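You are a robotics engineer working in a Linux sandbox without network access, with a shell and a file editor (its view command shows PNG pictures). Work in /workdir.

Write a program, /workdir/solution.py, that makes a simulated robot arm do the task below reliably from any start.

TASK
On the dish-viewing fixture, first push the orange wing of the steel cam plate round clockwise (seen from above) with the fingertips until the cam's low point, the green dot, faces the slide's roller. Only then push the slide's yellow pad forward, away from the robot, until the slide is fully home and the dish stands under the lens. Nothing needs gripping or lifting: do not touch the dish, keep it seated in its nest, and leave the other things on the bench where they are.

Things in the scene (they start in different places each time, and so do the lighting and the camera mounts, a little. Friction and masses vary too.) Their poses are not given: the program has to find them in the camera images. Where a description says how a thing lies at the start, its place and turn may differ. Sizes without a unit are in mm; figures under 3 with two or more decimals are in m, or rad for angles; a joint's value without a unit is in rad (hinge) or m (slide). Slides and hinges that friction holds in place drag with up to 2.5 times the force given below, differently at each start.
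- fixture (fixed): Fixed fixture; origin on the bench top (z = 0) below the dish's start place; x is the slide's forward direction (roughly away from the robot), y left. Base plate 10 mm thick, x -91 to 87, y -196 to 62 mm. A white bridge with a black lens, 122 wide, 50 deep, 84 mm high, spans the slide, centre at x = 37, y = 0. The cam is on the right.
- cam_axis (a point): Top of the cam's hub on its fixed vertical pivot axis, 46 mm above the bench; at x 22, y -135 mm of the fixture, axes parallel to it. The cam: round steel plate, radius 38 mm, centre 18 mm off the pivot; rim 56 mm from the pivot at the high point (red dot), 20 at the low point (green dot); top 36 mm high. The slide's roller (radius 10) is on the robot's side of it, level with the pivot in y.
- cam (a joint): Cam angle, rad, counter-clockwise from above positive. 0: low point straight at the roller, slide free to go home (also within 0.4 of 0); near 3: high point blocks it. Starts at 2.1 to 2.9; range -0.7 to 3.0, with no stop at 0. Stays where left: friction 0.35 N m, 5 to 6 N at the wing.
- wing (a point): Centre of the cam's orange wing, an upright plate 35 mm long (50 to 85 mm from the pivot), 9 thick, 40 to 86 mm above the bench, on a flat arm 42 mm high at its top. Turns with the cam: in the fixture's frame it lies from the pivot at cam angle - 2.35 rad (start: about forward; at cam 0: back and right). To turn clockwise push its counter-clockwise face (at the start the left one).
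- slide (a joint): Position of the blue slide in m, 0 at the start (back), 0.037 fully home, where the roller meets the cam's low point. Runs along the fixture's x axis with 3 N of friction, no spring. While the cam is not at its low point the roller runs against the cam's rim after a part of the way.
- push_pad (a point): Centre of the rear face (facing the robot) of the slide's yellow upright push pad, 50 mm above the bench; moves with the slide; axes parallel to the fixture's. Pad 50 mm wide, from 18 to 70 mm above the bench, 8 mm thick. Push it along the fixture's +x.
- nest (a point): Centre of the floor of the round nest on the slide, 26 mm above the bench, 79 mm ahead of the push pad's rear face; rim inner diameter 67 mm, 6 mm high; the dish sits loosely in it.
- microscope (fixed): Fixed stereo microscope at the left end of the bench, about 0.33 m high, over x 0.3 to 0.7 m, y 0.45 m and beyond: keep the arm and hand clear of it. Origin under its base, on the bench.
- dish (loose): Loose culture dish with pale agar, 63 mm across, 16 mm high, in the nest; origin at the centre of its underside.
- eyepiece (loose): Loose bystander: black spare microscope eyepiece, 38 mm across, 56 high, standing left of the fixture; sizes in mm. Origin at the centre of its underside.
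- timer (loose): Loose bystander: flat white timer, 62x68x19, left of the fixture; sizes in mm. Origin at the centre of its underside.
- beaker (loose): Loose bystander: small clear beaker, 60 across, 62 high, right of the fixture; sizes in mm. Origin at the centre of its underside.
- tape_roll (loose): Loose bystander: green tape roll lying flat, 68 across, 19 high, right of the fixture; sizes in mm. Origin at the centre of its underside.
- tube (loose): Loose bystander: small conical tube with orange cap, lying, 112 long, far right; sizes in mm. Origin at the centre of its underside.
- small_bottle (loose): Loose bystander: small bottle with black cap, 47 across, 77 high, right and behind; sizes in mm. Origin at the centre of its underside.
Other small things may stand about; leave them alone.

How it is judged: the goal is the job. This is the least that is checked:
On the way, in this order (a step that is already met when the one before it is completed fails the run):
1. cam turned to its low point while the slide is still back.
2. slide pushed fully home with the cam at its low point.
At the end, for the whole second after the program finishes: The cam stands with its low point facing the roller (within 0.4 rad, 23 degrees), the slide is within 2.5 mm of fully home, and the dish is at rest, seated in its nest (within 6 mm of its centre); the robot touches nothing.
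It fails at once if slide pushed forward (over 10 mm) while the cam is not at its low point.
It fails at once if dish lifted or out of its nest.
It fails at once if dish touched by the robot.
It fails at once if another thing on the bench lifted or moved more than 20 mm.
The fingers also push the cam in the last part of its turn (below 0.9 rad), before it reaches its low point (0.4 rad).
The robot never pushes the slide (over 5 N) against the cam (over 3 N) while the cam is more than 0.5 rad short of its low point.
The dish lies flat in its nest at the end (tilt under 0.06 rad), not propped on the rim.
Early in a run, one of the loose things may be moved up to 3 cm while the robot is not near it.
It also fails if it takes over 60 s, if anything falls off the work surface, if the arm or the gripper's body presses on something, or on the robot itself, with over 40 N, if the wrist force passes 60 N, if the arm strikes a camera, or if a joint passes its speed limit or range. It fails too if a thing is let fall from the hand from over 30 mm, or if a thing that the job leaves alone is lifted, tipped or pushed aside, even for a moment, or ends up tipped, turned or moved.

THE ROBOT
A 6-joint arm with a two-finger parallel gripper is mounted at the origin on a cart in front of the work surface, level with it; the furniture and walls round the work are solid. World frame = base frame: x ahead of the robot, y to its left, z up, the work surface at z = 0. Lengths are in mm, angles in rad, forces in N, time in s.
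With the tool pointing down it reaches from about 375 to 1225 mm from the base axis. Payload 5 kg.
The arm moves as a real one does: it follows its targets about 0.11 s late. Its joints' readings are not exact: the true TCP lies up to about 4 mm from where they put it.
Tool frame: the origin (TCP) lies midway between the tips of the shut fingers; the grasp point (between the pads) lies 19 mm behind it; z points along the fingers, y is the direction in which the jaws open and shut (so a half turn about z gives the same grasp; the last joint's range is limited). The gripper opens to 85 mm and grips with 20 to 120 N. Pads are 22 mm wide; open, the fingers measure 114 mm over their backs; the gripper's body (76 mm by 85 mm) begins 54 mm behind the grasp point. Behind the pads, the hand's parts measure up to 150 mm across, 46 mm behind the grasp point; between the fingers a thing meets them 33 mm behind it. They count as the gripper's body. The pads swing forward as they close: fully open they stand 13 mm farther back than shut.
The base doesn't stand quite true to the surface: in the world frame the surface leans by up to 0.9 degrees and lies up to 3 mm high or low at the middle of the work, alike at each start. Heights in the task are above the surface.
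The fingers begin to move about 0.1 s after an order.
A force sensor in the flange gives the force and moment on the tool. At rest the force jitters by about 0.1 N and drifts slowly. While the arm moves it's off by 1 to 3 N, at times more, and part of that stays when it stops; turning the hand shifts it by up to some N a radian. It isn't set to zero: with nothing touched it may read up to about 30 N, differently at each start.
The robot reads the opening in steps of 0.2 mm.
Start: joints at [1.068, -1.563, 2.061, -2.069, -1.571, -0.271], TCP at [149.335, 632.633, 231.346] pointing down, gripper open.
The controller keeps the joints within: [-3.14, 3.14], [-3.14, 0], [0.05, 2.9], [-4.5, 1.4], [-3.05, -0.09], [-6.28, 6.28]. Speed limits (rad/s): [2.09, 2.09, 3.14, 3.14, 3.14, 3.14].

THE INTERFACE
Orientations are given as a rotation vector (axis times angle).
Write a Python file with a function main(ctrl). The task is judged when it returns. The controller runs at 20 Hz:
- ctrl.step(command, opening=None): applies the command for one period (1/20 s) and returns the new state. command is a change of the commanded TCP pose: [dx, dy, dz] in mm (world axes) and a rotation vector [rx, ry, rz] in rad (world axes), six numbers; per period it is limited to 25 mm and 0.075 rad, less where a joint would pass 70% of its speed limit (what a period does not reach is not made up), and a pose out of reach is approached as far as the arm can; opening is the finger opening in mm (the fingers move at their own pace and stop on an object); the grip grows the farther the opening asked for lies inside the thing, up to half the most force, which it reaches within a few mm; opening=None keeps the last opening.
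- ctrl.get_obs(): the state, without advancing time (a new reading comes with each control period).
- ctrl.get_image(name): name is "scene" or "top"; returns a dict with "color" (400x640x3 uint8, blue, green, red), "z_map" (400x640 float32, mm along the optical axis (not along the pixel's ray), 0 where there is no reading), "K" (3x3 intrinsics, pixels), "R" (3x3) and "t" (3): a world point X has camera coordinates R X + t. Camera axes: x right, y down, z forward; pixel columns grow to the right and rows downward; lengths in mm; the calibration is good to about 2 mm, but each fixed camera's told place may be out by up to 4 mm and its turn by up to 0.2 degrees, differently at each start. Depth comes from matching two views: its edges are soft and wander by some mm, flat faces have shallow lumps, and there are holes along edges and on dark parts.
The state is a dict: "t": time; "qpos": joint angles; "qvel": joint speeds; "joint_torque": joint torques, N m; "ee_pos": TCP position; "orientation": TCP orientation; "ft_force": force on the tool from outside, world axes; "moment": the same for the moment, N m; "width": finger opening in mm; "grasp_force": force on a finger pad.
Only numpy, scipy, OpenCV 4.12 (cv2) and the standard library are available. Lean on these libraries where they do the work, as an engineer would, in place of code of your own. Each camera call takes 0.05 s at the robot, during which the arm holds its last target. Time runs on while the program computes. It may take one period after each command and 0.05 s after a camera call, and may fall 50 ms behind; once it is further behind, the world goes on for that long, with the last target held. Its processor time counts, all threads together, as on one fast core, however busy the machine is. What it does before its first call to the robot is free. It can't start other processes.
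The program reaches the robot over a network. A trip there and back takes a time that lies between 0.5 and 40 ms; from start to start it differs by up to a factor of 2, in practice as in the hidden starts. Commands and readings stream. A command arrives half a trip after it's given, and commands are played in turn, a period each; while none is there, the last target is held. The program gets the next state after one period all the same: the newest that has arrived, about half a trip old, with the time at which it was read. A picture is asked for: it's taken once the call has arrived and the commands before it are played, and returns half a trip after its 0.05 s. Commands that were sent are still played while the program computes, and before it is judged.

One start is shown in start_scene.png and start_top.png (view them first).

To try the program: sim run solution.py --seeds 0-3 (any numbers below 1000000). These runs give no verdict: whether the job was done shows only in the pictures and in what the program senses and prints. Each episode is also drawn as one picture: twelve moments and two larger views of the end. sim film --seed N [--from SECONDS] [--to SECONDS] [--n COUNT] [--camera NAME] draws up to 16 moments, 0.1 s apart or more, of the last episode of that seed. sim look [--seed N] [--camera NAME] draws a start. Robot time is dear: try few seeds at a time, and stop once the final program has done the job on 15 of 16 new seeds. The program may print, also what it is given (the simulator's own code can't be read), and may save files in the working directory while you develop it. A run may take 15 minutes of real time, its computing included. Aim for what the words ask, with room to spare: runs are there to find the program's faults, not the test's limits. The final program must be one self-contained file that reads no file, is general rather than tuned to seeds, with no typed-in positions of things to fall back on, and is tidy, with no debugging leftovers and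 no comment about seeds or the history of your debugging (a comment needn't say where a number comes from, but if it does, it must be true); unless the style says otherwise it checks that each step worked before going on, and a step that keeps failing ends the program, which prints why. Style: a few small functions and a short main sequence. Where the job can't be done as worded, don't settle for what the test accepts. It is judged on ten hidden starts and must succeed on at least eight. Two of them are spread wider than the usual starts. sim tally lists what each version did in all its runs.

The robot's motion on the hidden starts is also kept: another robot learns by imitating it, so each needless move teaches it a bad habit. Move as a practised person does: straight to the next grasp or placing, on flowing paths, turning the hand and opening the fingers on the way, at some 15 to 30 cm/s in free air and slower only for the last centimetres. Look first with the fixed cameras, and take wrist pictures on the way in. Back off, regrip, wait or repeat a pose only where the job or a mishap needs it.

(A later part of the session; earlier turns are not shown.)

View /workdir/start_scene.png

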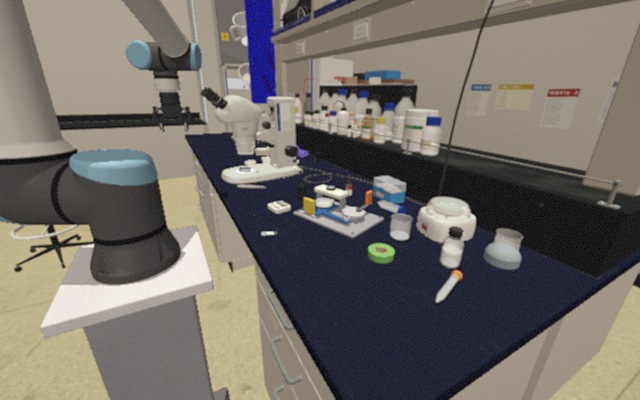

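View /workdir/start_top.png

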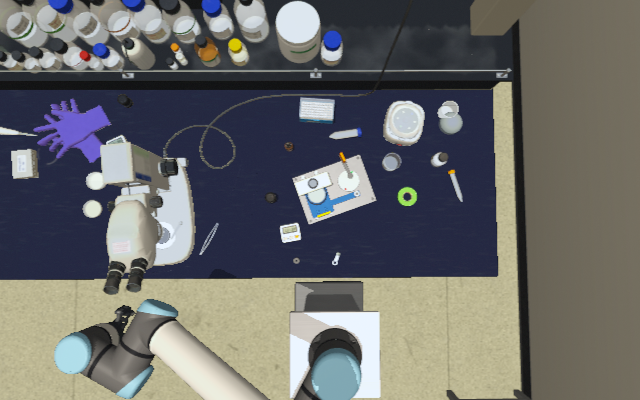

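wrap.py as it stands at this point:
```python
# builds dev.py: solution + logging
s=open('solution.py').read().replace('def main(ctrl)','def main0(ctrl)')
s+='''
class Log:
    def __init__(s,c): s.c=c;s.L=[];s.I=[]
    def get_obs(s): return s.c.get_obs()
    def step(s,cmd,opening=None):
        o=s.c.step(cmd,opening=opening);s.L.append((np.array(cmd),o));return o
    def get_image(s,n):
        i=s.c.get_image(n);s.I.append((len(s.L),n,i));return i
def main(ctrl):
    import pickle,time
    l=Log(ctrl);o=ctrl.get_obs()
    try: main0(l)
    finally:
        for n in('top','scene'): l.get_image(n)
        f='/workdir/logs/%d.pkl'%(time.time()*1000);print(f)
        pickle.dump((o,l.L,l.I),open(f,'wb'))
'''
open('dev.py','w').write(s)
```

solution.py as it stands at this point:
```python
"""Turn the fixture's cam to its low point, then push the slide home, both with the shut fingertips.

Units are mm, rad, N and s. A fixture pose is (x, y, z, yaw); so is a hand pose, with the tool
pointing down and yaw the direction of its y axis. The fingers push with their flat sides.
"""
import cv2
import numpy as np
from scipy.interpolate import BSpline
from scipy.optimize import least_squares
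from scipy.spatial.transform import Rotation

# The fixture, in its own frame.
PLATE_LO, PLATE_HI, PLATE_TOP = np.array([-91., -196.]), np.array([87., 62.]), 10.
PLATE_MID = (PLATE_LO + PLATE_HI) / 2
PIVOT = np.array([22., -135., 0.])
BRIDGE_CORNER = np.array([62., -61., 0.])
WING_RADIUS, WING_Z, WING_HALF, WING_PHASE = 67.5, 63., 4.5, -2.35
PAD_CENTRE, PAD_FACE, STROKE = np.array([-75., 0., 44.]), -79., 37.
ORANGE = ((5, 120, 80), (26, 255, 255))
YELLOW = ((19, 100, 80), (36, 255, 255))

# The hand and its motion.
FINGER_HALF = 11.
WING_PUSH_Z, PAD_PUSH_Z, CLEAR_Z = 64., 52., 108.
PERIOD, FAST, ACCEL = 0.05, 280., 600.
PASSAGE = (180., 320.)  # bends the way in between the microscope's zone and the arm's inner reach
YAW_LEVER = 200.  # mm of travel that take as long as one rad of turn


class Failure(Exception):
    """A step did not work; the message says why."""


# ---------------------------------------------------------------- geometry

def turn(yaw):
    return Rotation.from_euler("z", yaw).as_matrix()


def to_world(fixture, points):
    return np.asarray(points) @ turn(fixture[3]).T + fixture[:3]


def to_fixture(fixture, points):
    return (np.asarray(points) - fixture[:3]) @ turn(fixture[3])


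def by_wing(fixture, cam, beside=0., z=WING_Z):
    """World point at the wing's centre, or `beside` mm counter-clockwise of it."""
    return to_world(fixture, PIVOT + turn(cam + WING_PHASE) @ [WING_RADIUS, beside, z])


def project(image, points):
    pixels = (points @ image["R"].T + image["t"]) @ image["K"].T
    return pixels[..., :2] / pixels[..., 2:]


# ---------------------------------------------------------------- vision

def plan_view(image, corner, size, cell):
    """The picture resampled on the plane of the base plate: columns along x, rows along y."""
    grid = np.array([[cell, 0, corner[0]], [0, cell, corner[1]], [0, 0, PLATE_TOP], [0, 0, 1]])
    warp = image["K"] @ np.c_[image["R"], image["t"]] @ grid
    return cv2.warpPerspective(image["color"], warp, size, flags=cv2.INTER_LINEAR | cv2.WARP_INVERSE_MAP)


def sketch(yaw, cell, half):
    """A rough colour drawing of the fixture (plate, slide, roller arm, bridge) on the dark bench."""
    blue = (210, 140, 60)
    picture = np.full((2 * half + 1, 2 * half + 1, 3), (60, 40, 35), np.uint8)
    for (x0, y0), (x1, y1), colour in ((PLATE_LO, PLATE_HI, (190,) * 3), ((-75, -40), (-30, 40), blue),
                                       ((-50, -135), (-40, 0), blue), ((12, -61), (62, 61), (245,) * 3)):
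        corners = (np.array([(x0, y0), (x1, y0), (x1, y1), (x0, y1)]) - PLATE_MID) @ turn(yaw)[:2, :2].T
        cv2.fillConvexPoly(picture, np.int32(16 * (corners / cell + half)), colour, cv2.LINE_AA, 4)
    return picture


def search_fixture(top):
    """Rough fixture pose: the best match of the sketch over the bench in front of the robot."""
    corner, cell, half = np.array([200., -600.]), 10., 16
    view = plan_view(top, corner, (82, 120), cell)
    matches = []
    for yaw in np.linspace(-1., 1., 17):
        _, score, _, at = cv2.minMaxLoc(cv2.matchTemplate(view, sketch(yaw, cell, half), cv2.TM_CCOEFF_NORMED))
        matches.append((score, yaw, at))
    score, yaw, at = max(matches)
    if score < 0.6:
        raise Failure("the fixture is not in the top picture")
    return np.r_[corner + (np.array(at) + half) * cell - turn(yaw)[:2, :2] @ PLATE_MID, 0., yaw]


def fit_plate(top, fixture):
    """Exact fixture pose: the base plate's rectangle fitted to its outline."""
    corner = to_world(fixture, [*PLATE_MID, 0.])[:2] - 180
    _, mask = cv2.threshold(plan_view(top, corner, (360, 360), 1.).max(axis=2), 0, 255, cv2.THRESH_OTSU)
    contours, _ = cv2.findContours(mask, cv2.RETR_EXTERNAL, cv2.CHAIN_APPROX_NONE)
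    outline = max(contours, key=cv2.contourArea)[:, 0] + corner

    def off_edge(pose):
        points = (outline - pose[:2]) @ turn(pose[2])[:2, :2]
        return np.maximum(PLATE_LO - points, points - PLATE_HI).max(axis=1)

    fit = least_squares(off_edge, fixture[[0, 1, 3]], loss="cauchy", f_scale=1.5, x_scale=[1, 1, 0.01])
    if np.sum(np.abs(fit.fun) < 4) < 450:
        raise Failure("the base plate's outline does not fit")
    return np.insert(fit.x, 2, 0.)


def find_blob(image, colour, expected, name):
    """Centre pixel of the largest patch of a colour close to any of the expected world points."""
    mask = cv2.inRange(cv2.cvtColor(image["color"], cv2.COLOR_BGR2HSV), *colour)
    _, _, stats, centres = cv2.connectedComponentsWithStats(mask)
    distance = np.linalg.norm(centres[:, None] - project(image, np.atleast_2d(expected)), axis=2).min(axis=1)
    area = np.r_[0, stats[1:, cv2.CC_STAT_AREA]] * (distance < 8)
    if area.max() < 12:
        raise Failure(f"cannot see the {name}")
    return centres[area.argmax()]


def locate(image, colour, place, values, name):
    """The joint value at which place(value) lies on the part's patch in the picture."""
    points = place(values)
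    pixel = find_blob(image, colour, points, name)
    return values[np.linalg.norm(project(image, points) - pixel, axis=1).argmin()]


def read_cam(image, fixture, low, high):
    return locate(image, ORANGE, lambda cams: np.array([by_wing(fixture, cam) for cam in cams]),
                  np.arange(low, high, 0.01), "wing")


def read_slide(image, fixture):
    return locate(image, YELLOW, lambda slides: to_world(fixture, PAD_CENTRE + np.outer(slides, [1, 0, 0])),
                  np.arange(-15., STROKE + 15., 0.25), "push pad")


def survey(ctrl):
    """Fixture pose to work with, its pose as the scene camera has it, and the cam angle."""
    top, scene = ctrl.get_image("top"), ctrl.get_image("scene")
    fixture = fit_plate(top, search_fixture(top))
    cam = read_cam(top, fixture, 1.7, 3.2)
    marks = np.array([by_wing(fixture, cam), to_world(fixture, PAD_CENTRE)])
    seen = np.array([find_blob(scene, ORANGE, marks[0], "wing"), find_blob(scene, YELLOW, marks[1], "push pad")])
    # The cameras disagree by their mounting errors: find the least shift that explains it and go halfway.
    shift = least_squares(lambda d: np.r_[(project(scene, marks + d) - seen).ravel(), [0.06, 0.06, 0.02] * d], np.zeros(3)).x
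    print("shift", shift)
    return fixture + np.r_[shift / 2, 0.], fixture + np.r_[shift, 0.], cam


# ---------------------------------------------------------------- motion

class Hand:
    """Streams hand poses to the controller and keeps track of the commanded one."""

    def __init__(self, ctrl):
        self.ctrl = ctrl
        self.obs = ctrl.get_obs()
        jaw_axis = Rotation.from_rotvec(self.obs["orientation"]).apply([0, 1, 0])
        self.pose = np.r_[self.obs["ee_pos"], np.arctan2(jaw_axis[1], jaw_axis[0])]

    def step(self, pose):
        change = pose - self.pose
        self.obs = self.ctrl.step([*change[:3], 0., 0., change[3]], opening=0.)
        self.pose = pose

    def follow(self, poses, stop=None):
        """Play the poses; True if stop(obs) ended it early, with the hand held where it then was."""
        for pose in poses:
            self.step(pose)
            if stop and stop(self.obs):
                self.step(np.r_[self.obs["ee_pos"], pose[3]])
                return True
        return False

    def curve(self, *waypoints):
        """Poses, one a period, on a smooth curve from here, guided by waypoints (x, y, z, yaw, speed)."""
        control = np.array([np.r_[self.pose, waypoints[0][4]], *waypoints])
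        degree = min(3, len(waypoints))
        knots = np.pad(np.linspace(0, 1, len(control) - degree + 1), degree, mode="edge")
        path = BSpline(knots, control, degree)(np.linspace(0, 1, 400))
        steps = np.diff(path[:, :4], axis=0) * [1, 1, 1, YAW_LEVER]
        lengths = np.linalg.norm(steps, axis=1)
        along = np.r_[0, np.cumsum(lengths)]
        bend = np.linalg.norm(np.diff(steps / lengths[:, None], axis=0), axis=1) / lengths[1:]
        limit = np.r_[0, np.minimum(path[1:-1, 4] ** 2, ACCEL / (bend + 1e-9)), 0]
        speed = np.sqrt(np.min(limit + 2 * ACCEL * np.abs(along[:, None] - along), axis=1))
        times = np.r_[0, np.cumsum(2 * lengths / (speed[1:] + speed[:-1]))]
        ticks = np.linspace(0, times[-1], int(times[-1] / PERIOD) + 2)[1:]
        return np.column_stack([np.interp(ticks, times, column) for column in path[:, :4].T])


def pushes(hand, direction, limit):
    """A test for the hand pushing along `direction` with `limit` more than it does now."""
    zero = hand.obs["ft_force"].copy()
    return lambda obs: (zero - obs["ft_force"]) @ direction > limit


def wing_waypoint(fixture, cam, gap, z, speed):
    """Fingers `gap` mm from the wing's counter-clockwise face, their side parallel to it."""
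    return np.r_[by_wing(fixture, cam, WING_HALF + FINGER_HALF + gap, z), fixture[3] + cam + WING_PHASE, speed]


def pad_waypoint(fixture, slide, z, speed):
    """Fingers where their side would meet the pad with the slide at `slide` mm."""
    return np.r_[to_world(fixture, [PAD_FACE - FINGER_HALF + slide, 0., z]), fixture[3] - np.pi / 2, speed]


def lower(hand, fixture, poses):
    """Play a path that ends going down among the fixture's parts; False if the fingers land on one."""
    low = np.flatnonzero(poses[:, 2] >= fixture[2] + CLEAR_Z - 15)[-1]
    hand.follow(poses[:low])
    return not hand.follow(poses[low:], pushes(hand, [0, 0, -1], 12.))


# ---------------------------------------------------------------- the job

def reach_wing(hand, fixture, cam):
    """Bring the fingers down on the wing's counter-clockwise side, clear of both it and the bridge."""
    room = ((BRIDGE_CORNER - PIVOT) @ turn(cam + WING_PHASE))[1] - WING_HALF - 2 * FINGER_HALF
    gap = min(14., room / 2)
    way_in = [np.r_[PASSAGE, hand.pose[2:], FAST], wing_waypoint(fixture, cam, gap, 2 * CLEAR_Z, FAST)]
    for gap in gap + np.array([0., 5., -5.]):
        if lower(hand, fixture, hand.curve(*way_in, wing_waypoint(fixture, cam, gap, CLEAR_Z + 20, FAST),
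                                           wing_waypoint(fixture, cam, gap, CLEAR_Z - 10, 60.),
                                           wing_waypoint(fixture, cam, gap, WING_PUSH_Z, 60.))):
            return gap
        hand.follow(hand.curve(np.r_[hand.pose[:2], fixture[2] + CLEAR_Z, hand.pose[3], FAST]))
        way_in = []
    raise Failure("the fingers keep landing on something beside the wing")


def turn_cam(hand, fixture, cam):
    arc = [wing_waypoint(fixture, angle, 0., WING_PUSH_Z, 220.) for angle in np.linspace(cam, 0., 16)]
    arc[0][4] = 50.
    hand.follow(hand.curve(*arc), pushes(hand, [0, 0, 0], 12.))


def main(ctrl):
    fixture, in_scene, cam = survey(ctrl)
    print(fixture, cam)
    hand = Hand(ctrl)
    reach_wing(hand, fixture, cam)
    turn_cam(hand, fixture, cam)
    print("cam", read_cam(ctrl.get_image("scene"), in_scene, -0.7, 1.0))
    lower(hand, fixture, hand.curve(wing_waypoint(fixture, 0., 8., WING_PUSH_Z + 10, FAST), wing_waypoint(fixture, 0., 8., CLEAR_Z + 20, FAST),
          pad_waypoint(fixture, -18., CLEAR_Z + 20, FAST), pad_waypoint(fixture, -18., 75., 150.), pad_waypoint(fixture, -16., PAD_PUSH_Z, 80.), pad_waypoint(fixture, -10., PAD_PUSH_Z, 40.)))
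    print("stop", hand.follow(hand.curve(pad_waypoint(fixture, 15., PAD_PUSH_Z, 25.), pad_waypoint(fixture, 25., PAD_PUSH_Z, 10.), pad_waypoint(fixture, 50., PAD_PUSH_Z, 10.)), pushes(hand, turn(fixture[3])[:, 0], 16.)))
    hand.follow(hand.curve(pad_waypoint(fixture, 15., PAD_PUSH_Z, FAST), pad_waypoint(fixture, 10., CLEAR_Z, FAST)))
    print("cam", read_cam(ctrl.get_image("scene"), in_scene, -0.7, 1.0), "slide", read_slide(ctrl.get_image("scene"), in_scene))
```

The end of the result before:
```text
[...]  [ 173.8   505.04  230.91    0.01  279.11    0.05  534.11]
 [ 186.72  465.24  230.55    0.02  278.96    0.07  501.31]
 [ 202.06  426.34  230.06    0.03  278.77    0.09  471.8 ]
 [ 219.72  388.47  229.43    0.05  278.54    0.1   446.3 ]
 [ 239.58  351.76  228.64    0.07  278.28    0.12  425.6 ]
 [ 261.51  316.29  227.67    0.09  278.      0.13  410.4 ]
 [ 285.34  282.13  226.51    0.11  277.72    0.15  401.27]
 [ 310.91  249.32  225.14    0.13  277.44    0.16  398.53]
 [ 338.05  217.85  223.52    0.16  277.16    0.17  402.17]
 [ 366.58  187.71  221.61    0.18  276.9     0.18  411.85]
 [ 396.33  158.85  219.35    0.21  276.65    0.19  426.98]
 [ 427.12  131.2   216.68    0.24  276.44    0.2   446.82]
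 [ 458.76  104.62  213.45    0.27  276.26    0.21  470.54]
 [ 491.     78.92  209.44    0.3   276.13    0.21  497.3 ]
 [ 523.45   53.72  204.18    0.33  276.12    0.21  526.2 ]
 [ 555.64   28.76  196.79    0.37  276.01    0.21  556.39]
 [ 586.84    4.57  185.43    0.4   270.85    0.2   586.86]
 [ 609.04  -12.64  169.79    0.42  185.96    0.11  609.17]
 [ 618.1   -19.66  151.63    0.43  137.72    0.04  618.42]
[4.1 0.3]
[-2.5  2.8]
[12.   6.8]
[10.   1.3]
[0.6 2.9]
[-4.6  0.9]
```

```bash
cd /workdir; python3 wrap.py; sim run dev.py --seeds 0; ls pics
cat > lg.py <<'E'
import pickle,sys,glob,numpy as np,solution as S
from scipy.spatial.transform import Rotation as R
np.set_printoptions(precision=1,suppress=True,linewidth=200)
f=sys.argv[1] if len(sys.argv)>1 and sys.argv[1]!='-' else sorted(glob.glob('logs/*'))[-1]
o,L,I=pickle.load(open(f,'rb'))
class C:
    def get_image(s,n): return [i for _,m,i in I if m==n][0]
fx,sc,cam=S.survey(C())[:3]
p=o['ee_pos'].copy();f0=o['ft_force']
a,b,st=map(int,sys.argv[2:5]) if len(sys.argv)>2 else (0,9999,2)
for k,(c,ob) in enumerate(L):
    p=p+c[:3]
    if a<=k<b and k%st==0:
        y=R.from_rotvec(ob['orientation']).apply([0,1,0]);yaw=np.arctan2(y[1],y[0])
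        print(k,'%.2f'%ob['t'],S.to_fixture(fx,p),S.to_fixture(fx,ob['ee_pos']),'%.2f'%(yaw-fx[3]),'Ftool',(ob['ft_force']-f0)@S.turn(yaw),'w %.0f'%ob['width'])
E
python3 lg.py - 50 999 2
```

```text
seed 0: ran (14.21 s, 0.07 s of it while the program computed)
  peaks (forces smoothed over 0.04 s; joint_speed as a share of its limit): {'wrist_N': 54.36, 'joint_speed': 0.33}
  printed:
    shift [-1.02119459  1.66840441  8.10681227]
    [5.43874970e+02 1.22986224e+02 4.05340613e+00 3.30239799e-01] 2.1800000000000006
    cam 0.05000000000000071
    stop True
    cam 0.030000000000000693 slide 37.25
    /workdir/logs/1799217437317.pkl
seed 0 drawn, picture: /workdir/pics/film_7_0.png
1 run
film_7_0.png
shift [-1.   1.7  8.1]
50 2.77 [-30.5  22.9 209.1] [-52.9  50.2 212.1] -0.32 Ftool [-0.9  2.1 -1.4] w 0
52 2.87 [-12.5   2.3 206.3] [-35.3  29.1 209.9] -0.31 Ftool [-1.9 -0.5  0.2] w 0
54 2.97 [  5.6 -18.2 203.1] [-17.5   8.3 207.3] -0.29 Ftool [-1.5  1.1  0.5] w 0
56 3.07 [ 23.7 -38.5 199. ] [  0.6 -12.2 204.2] -0.27 Ftool [-2.1  1.   0.3] w 0
58 3.17 [ 41.6 -58.7 193.8] [ 18.7 -32.6 200.3] -0.25 Ftool [-2.5  0.6 -0.8] w 0
60 3.27 [ 59.2 -78.6 186.8] [ 36.6 -52.9 195.4] -0.23 Ftool [-2.   0.4  1.1] w 0
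62 3.37 [ 74.8 -96.2 177.6] [ 54.3 -72.8 189. ] -0.21 Ftool [-2.5 -0.8  0. ] w 0
64 3.47 [  85.6 -108.4  166.9] [ 70.3 -91.  180.4] -0.19 Ftool [-2.2  0.5  0.3] w 0
66 3.57 [  91.4 -114.9  155.3] [  82.3 -104.6  170.1] -0.18 Ftool [-2.  -1.2  0.2] w 0
68 3.67 [  93.5 -117.3  141. ] [  89.5 -112.8  158.6] -0.17 Ftool [-2.4  0.2  0.3] w 0
70 3.77 [  93.5 -117.3  121.9] [  92.9 -116.5  144.9] -0.17 Ftool [-1.8 -0.6  1.4] w 0
72 3.87 [  93.5 -117.3  106.5] [  93.6 -117.3  127.4] -0.17 Ftool [-1.7  0.7 -0.6] w 0
74 3.97 [  93.5 -117.3   95.4] [  93.5 -117.3  111. ] -0.17 Ftool [-2.6  0.5 -1.1] w 0
76 4.07 [  93.5 -117.3   86.7] [  93.4 -117.3   98.7] -0.17 Ftool [-2.4  0.4  0.7] w 0
78 4.17 [  93.5 -117.3   79.5] [  93.4 -117.3   89.2] -0.17 Ftool [-2.7  0.1 -0.3] w 0
80 4.27 [  93.5 -117.3   73. ] [  93.5 -117.3   81.6] -0.17 Ftool [-2.1 -0.1 -0. ] w 0
82 4.37 [  93.5 -117.3   67. ] [  93.5 -117.3   74.9] -0.17 Ftool [-3.1  0.6 -0.5] w 0
84 4.47 [  93.5 -117.3   64. ] [  93.5 -117.3   68.8] -0.17 Ftool [-2.1  0.8 -0.2] w 0
86 4.57 [  93.  -120.1   64. ] [  93.3 -117.4   64.9] -0.17 Ftool [-2.1  0.8 -0.5] w 0
88 4.67 [  92.3 -125.3   64. ] [  93.  -119.5   64. ] -0.17 Ftool [-2.7  0.8 -0.7] w 0
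90 4.77 [  91.6 -130.7   64. ] [  92.4 -123.9   64. ] -0.18 Ftool [-3.   0.3 -0.2] w 0
92 4.87 [  91.  -136.1   64. ] [  91.8 -129.2   64. ] -0.20 Ftool [-2.4  0.3 -0.1] w 0
94 4.97 [  90.6 -141.7   64. ] [  91.2 -134.5   64. ] -0.24 Ftool [-2.2 11.3  1.3] w 0
96 5.07 [  89.7 -148.3   64. ] [  91.1 -139.5   64. ] -0.30 Ftool [ 3.4 12.2 -2.2] w 0
98 5.17 [  88.  -155.3   64. ] [  90.6 -145.9   64.1] -0.39 Ftool [ 8.1 11.9 -6.4] w 0
100 5.27 [  85.5 -162.    64. ] [  89.2 -152.8   64.2] -0.49 Ftool [10.5 12.7 -5.7] w 0
102 5.37 [  82.4 -168.4   64. ] [  87.1 -159.7   64.3] -0.60 Ftool [ 9.6 13.6 -5.5] w 0
104 5.47 [  78.6 -174.4   64. ] [  84.3 -166.3   64.4] -0.70 Ftool [ 9.9 13.7 -5.8] w 0
106 5.57 [  74.3 -180.1   64. ] [  80.8 -172.7   64.5] -0.80 Ftool [10.9 13.1 -5.4] w 0
108 5.67 [  69.3 -185.2   64. ] [  76.6 -178.6   64.6] -0.91 Ftool [12.7 15.2 -4.6] w 0
110 5.77 [  63.9 -189.9   64. ] [  71.9 -184.    64.7] -1.01 Ftool [13.2 14.3 -5.8] w 0
112 5.87 [  58.  -193.9   64. ] [  66.7 -189.    64.7] -1.11 Ftool [14.4 14.6 -5.6] w 0
114 5.97 [  51.7 -197.3   64. ] [  61.  -193.3   64.8] -1.22 Ftool [14.2 16.1 -4.6] w 0
116 6.07 [  45.1 -200.    64. ] [  54.8 -197.1   64.9] -1.32 Ftool [14.3 16.4 -5.5] w 0
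118 6.17 [  38.3 -202.1   64. ] [  48.3 -200.2   64.9] -1.43 Ftool [15.6 15.8 -5.1] w 0
120 6.27 [  31.3 -203.4   64. ] [  41.5 -202.5   64.9] -1.53 Ftool [16.1 15.6 -6.2] w 0
122 6.37 [  24.2 -204.    64. ] [  34.5 -204.2   65. ] -1.63 Ftool [16.7 16.9 -6.2] w 0
124 6.47 [  17.  -203.8   64. ] [  27.4 -205.1   65. ] -1.74 Ftool [17.3 16.9 -5.8] w 0
126 6.57 [  10. -203.   64.] [  20.2 -205.3   65. ] -1.84 Ftool [17.6 17.5 -5.8] w 0
128 6.67 [   3.  -201.3   64. ] [  13.  -204.7   65. ] -1.94 Ftool [17.6 19.9 -5.1] w 0
130 6.77 [  -3.7 -199.    64. ] [   6.  -203.4   65. ] -2.05 Ftool [18.6 19.6 -4.9] w 0
132 6.87 [  -9.  -196.6   64. ] [  -0.9 -201.4   65. ] -2.15 Ftool [19.  19.7 -2.3] w 0
134 6.97 [ -12.5 -194.9   64. ] [  -6.6 -199.1   65. ] -2.24 Ftool [19.3 20.1 -2.4] w 0
136 7.07 [ -14.  -194.2   64. ] [ -10.6 -197.2   65. ] -2.30 Ftool [17.7 19.7 -0.6] w 0
138 7.24 [ -14.1 -194.2   64.6] [ -13.5 -195.7   65. ] -2.35 Ftool [15.2 20.4 -0.9] w 0
140 7.34 [ -12.2 -196.    69.8] [ -13.6 -195.5   65.3] -2.35 Ftool [ 13.   20.4 -11.8] w 0
142 7.44 [ -11.  -196.4   80.9] [ -12.8 -195.7   68.7] -2.35 Ftool [ 4.9  6.3 -2. ] w 0
144 7.54 [ -12.5 -192.4   93.1] [ -11.5 -196.    77.8] -2.34 Ftool [ 4.5  7.1 -1.4] w 0
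146 7.64 [ -16.8 -183.3  104.3] [ -12.2 -193.2   89.7] -2.33 Ftool [ 5.6  7.6 -0.8] w 0
148 7.74 [ -24.2 -168.5  113.6] [ -15.7 -185.6  101.1] -2.30 Ftool [5.1 7.1 0. ] w 0
150 7.84 [ -33.8 -149.1  119.7] [ -22.1 -172.4  110.9] -2.24 Ftool [5.2 7.7 0.4] w 0
152 7.94 [ -43.9 -128.9  123.2] [ -31.  -154.5  118. ] -2.17 Ftool [5.6 5.6 1.1] w 0
154 8.04 [ -53.9 -108.7  124.9] [ -40.8 -134.6  122.2] -2.10 Ftool [ 5.1  5.6 -0.5] w 0
156 8.14 [-63.9 -88.6 125.3] [ -50.9 -114.4  124.5] -2.02 Ftool [5.9 4.2 0.1] w 0
158 8.24 [-73.8 -68.7 124.5] [-60.9 -94.2 125.2] -1.94 Ftool [5.2 5.  0.3] w 0
160 8.34 [-83.5 -49.2 122.4] [-70.8 -74.3 124.8] -1.86 Ftool [6.1 3.8 1.2] w 0
162 8.44 [-92.9 -30.4 118.4] [-80.6 -54.7 123. ] -1.78 Ftool [5.6 3.  0.1] w 0
164 8.54 [-100.3  -15.4  111.9] [-89.9 -35.9 119.5] -1.71 Ftool [ 4.5  3.4 -0.1] w 0
166 8.64 [-105.1   -5.8  103.4] [-97.9 -20.  113.6] -1.65 Ftool [5.6 2.4 0.3] w 0
168 8.74 [-107.3   -1.2   93. ] [-103.4   -8.9  105.7] -1.61 Ftool [4.2 3.4 0.5] w 0
170 8.84 [-107.5   -0.    78.4] [-106.3   -2.9   95.7] -1.58 Ftool [3.8 2.2 0.3] w 0
172 8.94 [-106.7   -0.    65. ] [-107.1   -0.6   82.6] -1.57 Ftool [4.4 1.1 0.1] w 0
174 9.04 [-104.5   -0.    55.6] [-106.8   -0.1   68.9] -1.57 Ftool [4.5 2.1 0.1] w 0
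176 9.14 [-100.7   -0.    52.1] [-105.1    0.1   58.6] -1.57 Ftool [ 4.5  2.9 -0.2] w 0
178 9.24 [-99.3  -0.   52. ] [-102.1    0.1   53.3] -1.57 Ftool [ 4.2  2.6 -0.6] w 0
180 9.34 [-96.8  -0.   52. ] [-99.8   0.   52.2] -1.57 Ftool [ 4.3  3.1 -0.1] w 0
182 9.44 [-94.4  -0.   52. ] [-97.5   0.   52. ] -1.57 Ftool [4.1 1.9 0.3] w 0
184 9.54 [-91.9  -0.   52. ] [-95.1   0.   52. ] -1.57 Ftool [ 4.7  2.5 -0.7] w 0
186 9.64 [-89.5  -0.   52. ] [-92.6  -0.   52. ] -1.57 Ftool [5.4 2.5 0.1] w 0
188 9.74 [-87.2  -0.   52. ] [-90.4  -0.   52. ] -1.57 Ftool [ 4.6 -1.3  3.2] w 0
190 9.84 [-84.9  -0.   52. ] [-88.  -0.  52.] -1.57 Ftool [ 4.5 -1.   4.1] w 0
192 9.94 [-82.6  -0.   52. ] [-85.6  -0.   52. ] -1.57 Ftool [ 4.4 -1.3  3.5] w 0
194 10.04 [-80.5  -0.   52. ] [-83.4  -0.   52. ] -1.57 Ftool [ 4.  -1.5  3.2] w -0
196 10.14 [-78.4  -0.   52. ] [-81.2  -0.   52. ] -1.57 Ftool [ 3.9 -0.6  3.2] w -0
198 10.24 [-76.3  -0.   52. ] [-79.1  -0.   52. ] -1.57 Ftool [ 4.3 -1.3  3.5] w -0
200 10.34 [-74.4  -0.   52. ] [-77.  -0.  52.] -1.57 Ftool [ 4.7 -1.4  3.6] w -0
202 10.44 [-72.5  -0.   52. ] [-75.1  -0.   52. ] -1.57 Ftool [ 4.  -1.1  3.3] w -0
204 10.54 [-70.7  -0.   52. ] [-73.1  -0.   52. ] -1.57 Ftool [ 4.6 -1.   3.8] w -0
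206 10.64 [-69.  -0.  52.] [-71.3  -0.   52. ] -1.57 Ftool [ 5.5 -1.2  3.4] w -0
208 10.74 [-67.3  -0.   52. ] [-69.6  -0.   52. ] -1.57 Ftool [ 4.8 -1.1  4. ] w -0
210 10.84 [-65.8  -0.   52. ] [-67.9  -0.   52. ] -1.57 Ftool [ 4.7 -1.3  3.5] w -0
212 10.94 [-64.2  -0.   52. ] [-66.3  -0.   52. ] -1.57 Ftool [ 4.7 -1.2  3.2] w -0
214 11.04 [-62.8  -0.   52. ] [-64.8  -0.   52. ] -1.57 Ftool [ 4.9 -1.1  3.3] w -0
216 11.14 [-61.4  -0.   52. ] [-63.3  -0.   52. ] -1.57 Ftool [ 4.7 -2.   3.5] w 0
218 11.24 [-60.  -0.  52.] [-61.9  -0.   52. ] -1.57 Ftool [ 4.6 -1.5  3.1] w -0
220 11.34 [-58.7  -0.   52. ] [-60.5  -0.   52. ] -1.57 Ftool [ 4.3 -1.7  3.1] w -0
222 11.44 [-57.4  -0.   52. ] [-59.2  -0.   52. ] -1.57 Ftool [ 4.9 -1.3  2.7] w -0
224 11.54 [-56.2  -0.   52. ] [-57.9  -0.   52. ] -1.57 Ftool [ 4.7 -1.1  3.4] w -0
226 11.64 [-55.  -0.  52.] [-56.6  -0.   52. ] -1.57 Ftool [ 4.8 -1.6  4.1] w -0
228 11.74 [-53.8  -0.   52. ] [-55.4  -0.   52. ] -1.57 Ftool [ 5.4 -1.   3.8] w -0
230 11.84 [-52.7  -0.   52. ] [-54.7  -0.   51.9] -1.57 Ftool [  4.3 -24.6  27.3] w 0
232 11.94 [-55.4  -0.   51.9] [-54.7  -0.1  51.8] -1.57 Ftool [  3.1 -31.6  37.3] w 0
234 12.04 [-60.7  -0.   53.3] [-55.4  -0.1  52. ] -1.57 Ftool [ 4.7  3.1 -0.6] w 0
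236 12.14 [-68.2  -0.   60.4] [-59.5  -0.1  53.2] -1.57 Ftool [ 4.9  3.7 -1.3] w 0
238 12.24 [-74.4  -0.   74.8] [-66.3   0.   58.8] -1.57 Ftool [ 3.8  3.  -1.3] w 0
240 12.34 [-77.9  -0.   90.9] [-72.7   0.1  70.9] -1.57 Ftool [ 3.8  2.7 -0.8] w 0
242 12.44 [-79.4  -0.  101.8] [-76.7  -0.   86.2] -1.57 Ftool [3.3 2.1 0.4] w 0
244 12.54 [-79.9  -0.  107.3] [-78.6  -0.1  98.4] -1.57 Ftool [3.9 2.8 0.5] w 0
```

View /workdir/pics/film_7_0.png

```bash
cd /workdir; python3 lg.py - 226 236 1;  python3 lg.py - 90 100 1; python3 lg.py - 184 190 1; sim film --seed 0 --from 4.4 --to 7.4 --n 6
```

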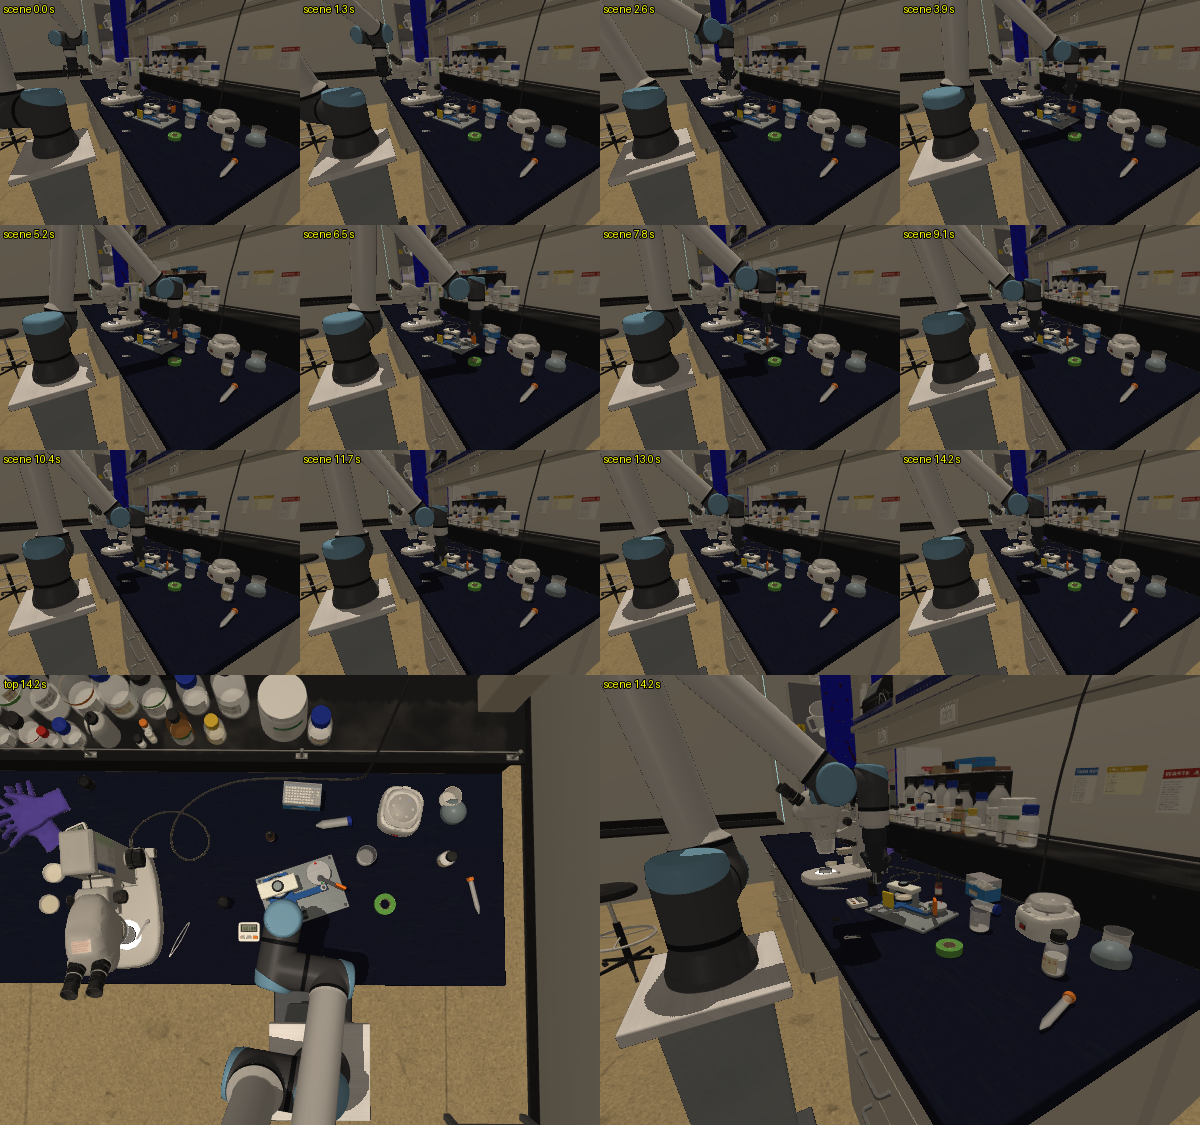

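```text
shift [-1.   1.7  8.1]
226 11.64 [-55.  -0.  52.] [-56.6  -0.   52. ] -1.57 Ftool [ 4.8 -1.6  4.1] w -0
227 11.69 [-54.4  -0.   52. ] [-56.  -0.  52.] -1.57 Ftool [ 4.9 -1.4  4.1] w -0
228 11.74 [-53.8  -0.   52. ] [-55.4  -0.   52. ] -1.57 Ftool [ 5.4 -1.   3.8] w -0
229 11.79 [-53.3  -0.   52. ] [-54.9  -0.   52. ] -1.57 Ftool [ 5.  -9.9  9.9] w 0
230 11.84 [-52.7  -0.   52. ] [-54.7  -0.   51.9] -1.57 Ftool [  4.3 -24.6  27.3] w 0
231 11.89 [-54.7  -0.   51.9] [-54.6  -0.   51.8] -1.57 Ftool [  4.  -37.   40.6] w 0
232 11.94 [-55.4  -0.   51.9] [-54.7  -0.1  51.8] -1.57 Ftool [  3.1 -31.6  37.3] w 0
233 11.99 [-57.5  -0.   52.1] [-54.9  -0.1  51.8] -1.57 Ftool [ 5.1 -9.6 12.9] w 0
234 12.04 [-60.7  -0.   53.3] [-55.4  -0.1  52. ] -1.57 Ftool [ 4.7  3.1 -0.6] w 0
235 12.09 [-64.5  -0.   56. ] [-56.9  -0.1  52.3] -1.57 Ftool [ 4.5  3.9 -0.5] w 0
shift [-1.   1.7  8.1]
90 4.77 [  91.6 -130.7   64. ] [  92.4 -123.9   64. ] -0.18 Ftool [-3.   0.3 -0.2] w 0
91 4.82 [  91.3 -133.4   64. ] [  92.1 -126.5   64. ] -0.19 Ftool [-2.2  0.7 -0.5] w 0
92 4.87 [  91.  -136.1   64. ] [  91.8 -129.2   64. ] -0.20 Ftool [-2.4  0.3 -0.1] w 0
93 4.92 [  90.9 -138.8   64. ] [  91.5 -131.9   64. ] -0.21 Ftool [-1.6  0.9  0. ] w 0
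94 4.97 [  90.6 -141.7   64. ] [  91.2 -134.5   64. ] -0.24 Ftool [-2.2 11.3  1.3] w 0
95 5.02 [  90.3 -144.9   64. ] [  91.2 -136.8   64. ] -0.27 Ftool [ 1.1 12.2  0.7] w 0
96 5.07 [  89.7 -148.3   64. ] [  91.1 -139.5   64. ] -0.30 Ftool [ 3.4 12.2 -2.2] w 0
97 5.12 [  88.9 -151.8   64. ] [  90.9 -142.6   64.1] -0.35 Ftool [ 5.  13.2 -3.8] w 0
98 5.17 [  88.  -155.3   64. ] [  90.6 -145.9   64.1] -0.39 Ftool [ 8.1 11.9 -6.4] w 0
99 5.22 [  86.8 -158.6   64. ] [  90.  -149.3   64.2] -0.44 Ftool [10.4 12.9 -5.5] w 0
shift [-1.   1.7  8.1]
184 9.54 [-91.9  -0.   52. ] [-95.1   0.   52. ] -1.57 Ftool [ 4.7  2.5 -0.7] w 0
185 9.59 [-90.7  -0.   52. ] [-93.9  -0.   52. ] -1.57 Ftool [4.6 2.5 0.2] w 0
186 9.64 [-89.5  -0.   52. ] [-92.6  -0.   52. ] -1.57 Ftool [5.4 2.5 0.1] w 0
187 9.69 [-88.4  -0.   52. ] [-91.5   0.   51.9] -1.57 Ftool [ 5.4 -0.8  2.7] w 0
188 9.74 [-87.2  -0.   52. ] [-90.4  -0.   52. ] -1.57 Ftool [ 4.6 -1.3  3.2] w 0
189 9.79 [-86.  -0.  52.] [-89.2  -0.   52. ] -1.57 Ftool [ 4.4 -1.5  3.4] w 0
picture: /workdir/pics/part_0_0.png
```

```bash
cd /workdir; python3 - <<'E'
s=open('solution.py').read()
s=s[:s.index('# ---------------------------------------------------------------- motion')]
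s=s.replace('    print("shift", shift)\n','')
s=s.replace("(5, 120, 80)","(5, 120, 60)").replace("(19, 100, 80)","(19, 100, 60)")
s=s.replace("PERIOD, FAST, ACCEL = 0.05, 280., 600.","PERIOD, ACCEL = 0.05, 600.\nFAST, SWEEP, NEAR, TOUCH, CREEP = 280., 220., 70., 30., 3.5")
s+='''# ---------------------------------------------------------------- motion

class Hand:
    """Streams hand poses to the controller; keeps the commanded pose and the latest forces."""

    def __init__(self, ctrl):
        self.ctrl = ctrl
        obs = ctrl.get_obs()
        jaw_axis = Rotation.from_rotvec(obs["orientation"]).apply([0, 1, 0])
        self.position = obs["ee_pos"]
        self.pose = np.r_[self.position, np.arctan2(jaw_axis[1], jaw_axis[0])]
        self.forces = deque([obs["ft_force"]] * 8, maxlen=8)

    def step(self, pose):
        change = pose - self.pose
        obs = self.ctrl.step([*change[:3], 0., 0., change[3]], opening=0.)
        self.pose, self.position = pose, obs["ee_pos"]
        self.forces.append(obs["ft_force"])

    def halt(self):
        """Take the target back to where the lagging arm is."""
        self.step(np.r_[self.position, self.pose[3]])

    def force_jump(self):
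        """The force against its recent level, which is free of the sensor's offset and drift."""
        return self.forces[-1] - np.median(list(self.forces)[:-2], axis=0)

    def follow(self, poses, limit=12.):
        """Play the poses; halt and return False if the force jumps by more than the limit."""
        for pose in poses:
            self.step(pose)
            if np.linalg.norm(self.force_jump()) > limit:
                self.halt()
                return False
        return True

    def curve(self, *waypoints, end_speed=0.):
        """Poses, one a period, on a smooth curve from here, guided by waypoints (x, y, z, yaw, speed)."""
        control = np.array([np.r_[self.pose, waypoints[0][4]], *waypoints])
        degree = min(3, len(waypoints))
        knots = np.pad(np.linspace(0, 1, len(control) - degree + 1), degree, mode="edge")
        path = BSpline(knots, control, degree)(np.linspace(0, 1, 400))
        steps = np.diff(path[:, :4], axis=0) * [1, 1, 1, YAW_LEVER]
        lengths = np.linalg.norm(steps, axis=1)
        along = np.r_[0, np.cumsum(lengths)]
        bend = np.linalg.norm(np.diff(steps / lengths[:, None], axis=0), axis=1) / lengths[1:]
        limit = np.r_[0, np.minimum(path[1:-1, 4] ** 2, ACCEL / (bend + 1e-9)), end_speed ** 2]
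        speed = np.sqrt(np.min(limit + 2 * ACCEL * np.abs(along[:, None] - along), axis=1))
        times = np.r_[0, np.cumsum(2 * lengths / (speed[1:] + speed[:-1]))]
        ticks = np.linspace(0, times[-1], int(times[-1] / PERIOD) + 2)[1:]
        return np.column_stack([np.interp(ticks, times, column) for column in path[:, :4].T])

    def rise(self, fixture):
        """Go straight up until the fingertips are above the fixture."""
        self.follow(self.curve(np.r_[self.pose[:2], fixture[2] + CLEAR_Z, self.pose[3], FAST]), np.inf)


def wing_waypoint(fixture, cam, gap, z, speed):
    """Fingers `gap` mm from the wing's counter-clockwise face, their side parallel to it."""
    return np.r_[by_wing(fixture, cam, WING_HALF + FINGER_HALF + gap, z), fixture[3] + cam + WING_PHASE, speed]


def pad_waypoint(fixture, slide, z, speed):
    """Fingers where their side would meet the pad with the slide at `slide` mm."""
    return np.r_[to_world(fixture, [PAD_FACE - FINGER_HALF + slide, 0., z]), fixture[3] - np.pi / 2, speed]


# ---------------------------------------------------------------- the job

def reach_wing(hand, fixture, cam, way_in):
    """Bring the fingers down on the wing's counter-clockwise side, clear of both it and the bridge."""
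    room = ((BRIDGE_CORNER - PIVOT) @ turn(cam + WING_PHASE))[1] - WING_HALF - 2 * FINGER_HALF
    gap = min(14., room / 2)
    descent = ((CLEAR_Z + 20, FAST), (CLEAR_Z - 10, NEAR), (WING_PUSH_Z, NEAR))
    return hand.follow(hand.curve(*way_in, *[wing_waypoint(fixture, cam, gap, z, speed) for z, speed in descent]))


def sweep_wing(hand, fixture, cam):
    """Push the wing round to cam angle 0, the hand turning with it."""
    arc = [wing_waypoint(fixture, angle, 0., WING_PUSH_Z, SWEEP) for angle in np.linspace(cam, 0., 16)[1:]]
    return hand.follow(hand.curve(wing_waypoint(fixture, cam, 0., WING_PUSH_Z, 50.), *arc), 35.)


def turn_cam(ctrl, hand, fixture, in_scene, cam):
    """Turn the cam until the scene camera sees it at its low point."""
    way_in = [np.r_[PASSAGE, hand.pose[2:], FAST], wing_waypoint(fixture, cam, 10., 2 * CLEAR_Z, FAST)]
    for _ in range(3):
        if reach_wing(hand, fixture, cam, way_in) and sweep_wing(hand, fixture, cam):
            cam = read_cam(ctrl.get_image("scene"), in_scene, -0.8, 3.2)
            if abs(cam) < CAM_TOLERANCE:
                return
        hand.rise(fixture)
        cam, way_in = read_cam(ctrl.get_image("scene"), in_scene, -0.8, 3.2), []
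        if cam < -CAM_TOLERANCE:
            break
    raise Failure(f"the cam stands at {cam:.2f} rad, not at its low point")


def reach_pad(hand, fixture):
    """Leave the wing, pass over it and the roller, and come down behind the pad, moving towards it."""
    path = hand.curve(wing_waypoint(fixture, 0., 7., WING_PUSH_Z, NEAR),
                      wing_waypoint(fixture, 0., 9., CLEAR_Z - 10, FAST),
                      wing_waypoint(fixture, 0., 9., CLEAR_Z + 15, FAST),
                      pad_waypoint(fixture, -20., CLEAR_Z + 15, FAST),
                      pad_waypoint(fixture, -20., PAD_PUSH_Z + 20, 150.),
                      pad_waypoint(fixture, -19., PAD_PUSH_Z, NEAR),
                      pad_waypoint(fixture, -12., PAD_PUSH_Z, TOUCH), end_speed=TOUCH)
    if not hand.follow(path, 35.):
        hand.rise(fixture)
        raise Failure("the fingers met something on the way to the pad")


def push_pad(hand, fixture):
    """Feel for the pad, push it through its stroke and creep into the stop; returns the travel felt."""
    forward = turn(fixture[3])[:, 0]
    give_up = hand.pose[:3] @ forward + 30
    speed, touch = TOUCH, None
    while hand.pose[:3] @ forward < (give_up if touch is None else touch + STROKE + 6):
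        before = hand.position @ forward
        hand.step(hand.pose + np.r_[forward * speed * PERIOD, 0.])
        resistance = -hand.force_jump() @ forward
        if touch is None:
            touch = before if resistance > 1.8 else None
        elif resistance > (4. if before - touch > STROKE / 2 else 15.):
            hand.halt()
            return hand.position @ forward - touch
        else:
            left = touch + STROKE - 1.5 - hand.pose[:3] @ forward
            speed = np.clip(8 * left, CREEP, min(NEAR, speed + 10))
    return 0.


def push_slide(ctrl, hand, fixture, in_scene):
    """Push the slide home, withdraw, and check the result with the scene camera."""
    reach_pad(hand, fixture)
    travel = push_pad(hand, fixture)
    back = hand.pose + np.r_[turn(fixture[3]) @ [-15., 0., 0.], 0.]
    hand.follow(hand.curve(np.r_[back, NEAR], np.r_[back + [0, 0, CLEAR_Z - PAD_PUSH_Z, 0], FAST]), np.inf)
    scene = ctrl.get_image("scene")
    slide, cam = read_slide(scene, in_scene), read_cam(scene, in_scene, -0.8, 3.2)
    report = f"slide at {slide:.1f} mm (travel felt {travel:.1f} mm), cam at {cam:.2f} rad"
    if travel < STROKE - 2 or slide < STROKE - 4 or abs(cam) > CAM_TOLERANCE:
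        raise Failure(report)
    print("Done:", report)


def main(ctrl):
    try:
        fixture, in_scene, cam = survey(ctrl)
        hand = Hand(ctrl)
        turn_cam(ctrl, hand, fixture, in_scene, cam)
        push_slide(ctrl, hand, fixture, in_scene)
    except Failure as why:
        print("Stopped:", why)
'''
s=s.replace("import cv2\n","from collections import deque\n\nimport cv2\n")
s=s.replace("ORANGE = ","CAM_TOLERANCE = 0.25\nORANGE = ")
open('solution.py','w').write(s)
E
cat > st.py <<'E'
import pickle,sys,glob,numpy as np,solution as S
from scipy.spatial.transform import Rotation as R
np.set_printoptions(precision=1,suppress=True,linewidth=200)
for f in sorted(glob.glob('logs/*'))[-int(sys.argv[1]):]:
    o,L,I=pickle.load(open(f,'rb'))
    class C:
        def get_image(s,n): return [i for _,m,i in I if m==n][0]
    fx,sc,cam=S.survey(C())
    P=S.to_fixture(fx,np.array([ob['ee_pos'] for _,ob in L]));F=np.array([ob['ft_force'] for _,ob in L])@S.turn(fx[3])
    J=np.array([F[k]-np.median(F[max(0,k-7):max(1,k-1)],axis=0) for k in range(len(F))])
    Tw=S.turn(cam+S.WING_PHASE);W=(P-S.PIVOT)@Tw
    k=np.flatnonzero((P[:,2]<70)&((J@Tw)[:,1]>2.5))[0]
    j=np.flatnonzero((P[:,2]<55)&(J[:,0]<-1.8))[0]
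    a=I[2][0];e=j+np.argmin(F[j:,0])
    print(f[-10:-4],fx,'cam %.2f'%cam,'shift',sc[:3]-fx[:3],'wing gap at contact %.1f..%.1f'%(W[k-1,1]-15.5,W[k,1]-15.5),'pad %.1f..%.1f'%(P[j-1,0]+90,P[j,0]+90),'stop %.1f'%(P[:,0][j:].max()+53),
      'Jfree %.1f Jarc %.1f Jtransit %.1f'%(np.linalg.norm(J[:k-1],axis=1).max(),np.linalg.norm(J[k:a],axis=1).max(),np.linalg.norm(J[a:j],axis=1).max()),'preJ %.1f'%(-J[j-8:j,0].min()),'J',-J[j:j+2,0],'slideJ %.1f'%(-J[j+8:e-5,0].min()),'T %.1f'%L[-1][1]['t'])
E
python3 wrap.py; sim run dev.py --seeds 1,4,6 ; python3 st.py 3
```

```text
seed 1: ran (13.77 s, 0.07 s of it while the program computed)
  peaks (forces smoothed over 0.04 s; joint_speed as a share of its limit): {'wrist_N': 21.63, 'joint_speed': 0.32}
  printed:
    Done: slide at 36.8 mm (travel felt 37.5 mm), cam at -0.04 rad
    /workdir/logs/1799217668947.pkl
seed 4: ran (14.37 s)
  peaks (forces smoothed over 0.04 s; joint_speed as a share of its limit): {'wrist_N': 16.67, 'joint_speed': 0.34}
  printed:
    Done: slide at 37.2 mm (travel felt 36.8 mm), cam at -0.07 rad
    /workdir/logs/1799217671559.pkl
seed 6: ran (14.35 s)
  peaks (forces smoothed over 0.04 s; joint_speed as a share of its limit): {'wrist_N': 19.7, 'joint_speed': 0.36}
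  printed:
    Done: slide at 37.5 mm (travel felt 38.4 mm), cam at 0.01 rad
    /workdir/logs/1799217671803.pkl
seed 1 drawn, picture: /workdir/pics/film_10_1.png
seed 4 drawn, picture: /workdir/pics/film_10_4.png
seed 6 drawn, picture: /workdir/pics/film_10_6.png
3 run
668947 [509.2 218.4   2.7   0.4] cam 2.58 shift [ 2.6 -1.   2.7] wing gap at contact -5.5..-7.9 pad -0.9..0.4 stop -0.4 Jfree 3.1 Jarc 11.3 Jtransit 11.8 preJ 0.8 J [7.4 6.6] slideJ 0.3 T 12.2
671559 [597.9  98.2   2.9  -0.1] cam 2.82 shift [1.  0.9 2.9] wing gap at contact -2.7..-5.0 pad 6.6..8.0 stop 6.4 Jfree 2.5 Jarc 12.6 Jtransit 12.7 preJ 1.2 J [3.8 3.3] slideJ 0.6 T 12.8
671803 [537.4 -18.9   2.6   0.2] cam 2.41 shift [-0.5  2.3  2.6] wing gap at contact -0.8..-3.2 pad -2.1..-0.6 stop -0.7 Jfree 3.7 Jarc 11.2 Jtransit 10.2 preJ 0.4 J [7.3 6.9] slideJ 0.8 T 12.8
```

```bash
cd /workdir; sim run dev.py --seeds 7-14 | grep -v drawn; python3 st.py 8
```

```text
seed 7: ran (13.45 s, 0.05 s of it while the program computed)
  peaks (forces smoothed over 0.04 s; joint_speed as a share of its limit): {'wrist_N': 20.2, 'joint_speed': 0.36}
  printed:
    Done: slide at 37.5 mm (travel felt 37.3 mm), cam at -0.02 rad
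    /workdir/logs/1799217788545.pkl
seed 8: ran (13.57 s)
  peaks (forces smoothed over 0.04 s; joint_speed as a share of its limit): {'wrist_N': 22.75, 'joint_speed': 0.32}
  printed:
    Done: slide at 36.5 mm (travel felt 37.6 mm), cam at -0.02 rad
    /workdir/logs/1799217801034.pkl
seed 9: ran (14.05 s, 0.06 s of it while the program computed)
  peaks (forces smoothed over 0.04 s; joint_speed as a share of its limit): {'wrist_N': 15.11, 'joint_speed': 0.35}
  printed:
    Done: slide at 37.2 mm (travel felt 38.4 mm), cam at -0.02 rad
    /workdir/logs/1799217802508.pkl
seed 10: ran (15.07 s, 0.06 s of it while the program computed)
  peaks (forces smoothed over 0.04 s; joint_speed as a share of its limit): {'wrist_N': 19.95, 'joint_speed': 0.4}
  printed:
    Done: slide at 37.2 mm (travel felt 38.6 mm), cam at -0.05 rad
    /workdir/logs/1799217789869.pkl
seed 11: ran (14.5 s, 0.07 s of it while the program computed)
  peaks (forces smoothed over 0.04 s; joint_speed as a share of its limit): {'wrist_N': 18.1, 'joint_speed': 0.36}
  printed:
    Done: slide at 38.2 mm (travel felt 38.1 mm), cam at -0.06 rad
    /workdir/logs/1799217850633.pkl
seed 12: ran (13.87 s, 0.05 s of it while the program computed)
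  peaks (forces smoothed over 0.04 s; joint_speed as a share of its limit): {'wrist_N': 21.37, 'joint_speed': 0.32}
  printed:
    Done: slide at 37.8 mm (travel felt 37.2 mm), cam at 0.00 rad
    /workdir/logs/1799217843225.pkl
seed 13: ran (14.52 s, 0.05 s of it while the program computed)
  peaks (forces smoothed over 0.04 s; joint_speed as a share of its limit): {'wrist_N': 16.99, 'joint_speed': 0.35}
  printed:
    Done: slide at 37.0 mm (travel felt 37.6 mm), cam at 0.00 rad
    /workdir/logs/1799217855611.pkl
seed 14: ran (14.21 s, 0.06 s of it while the program computed)
  peaks (forces smoothed over 0.04 s; joint_speed as a share of its limit): {'wrist_N': 17.36, 'joint_speed': 0.35}
  printed:
    Done: slide at 37.0 mm (travel felt 37.7 mm), cam at -0.05 rad
    /workdir/logs/1799217855785.pkl
8 run
788545 [487.3 135.4   2.4  -0.1] cam 2.08 shift [-1.4  0.9  2.4] wing gap at contact -3.5..-5.9 pad 0.6..2.0 stop 0.9 Jfree 3.5 Jarc 15.3 Jtransit 14.6 preJ 0.5 J [4.  3.8] slideJ 0.2 T 11.9
789869 [532.6 -70.8   1.7  -0.4] cam 2.77 shift [1.3 1.1 1.7] wing gap at contact -3.7..-6.2 pad 0.6..2.1 stop 2.2 Jfree 3.6 Jarc 16.5 Jtransit 17.1 preJ 0.9 J [5.8 4.6] slideJ 0.5 T 13.5
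801034 [525.3 186.6   3.6   0.5] cam 2.18 shift [ 0.9 -0.3  3.6] wing gap at contact -0.7..-3.1 pad 0.6..2.0 stop 1.2 Jfree 3.0 Jarc 11.4 Jtransit 12.6 preJ 0.4 J [6.4 6. ] slideJ 0.8 T 12.0
802508 [520.1 124.5   3.6   0. ] cam 2.46 shift [-3.5  2.   3.6] wing gap at contact -2.9..-5.5 pad -2.4..-0.9 stop -1.0 Jfree 3.0 Jarc 12.4 Jtransit 12.5 preJ 0.5 J [4.6 3.7] slideJ 0.5 T 12.5
843225 [538.8 212.7   1.8   0.2] cam 2.70 shift [ 0.2 -0.1  1.8] wing gap at contact -3.0..-5.1 pad -0.6..0.7 stop -0.5 Jfree 2.5 Jarc 17.3 Jtransit 15.4 preJ 1.3 J [5.3 5.3] slideJ 0.6 T 12.3
850633 [580.6 -17.2   0.3   0. ] cam 2.13 shift [1.1 1.  0.3] wing gap at contact -0.3..-2.8 pad 4.9..6.3 stop 5.9 Jfree 3.6 Jarc 11.0 Jtransit 9.9 preJ 0.7 J [4.9 3. ] slideJ 0.7 T 12.9
855611 [642.8  78.3   3.8  -0.5] cam 2.65 shift [-2.1  0.3  3.8] wing gap at contact -0.1..-2.6 pad 2.1..3.5 stop 2.7 Jfree 2.5 Jarc 15.2 Jtransit 15.7 preJ 0.8 J [3.1 3.6] slideJ 0.7 T 13.0
855785 [496.  107.5   2.9   0.5] cam 2.85 shift [0.4 0.7 2.9] wing gap at contact -3.6..-5.9 pad -0.6..0.8 stop 0.1 Jfree 2.6 Jarc 14.9 Jtransit 13.4 preJ 0.5 J [4.3 4.2] slideJ 1.1 T 12.7
```

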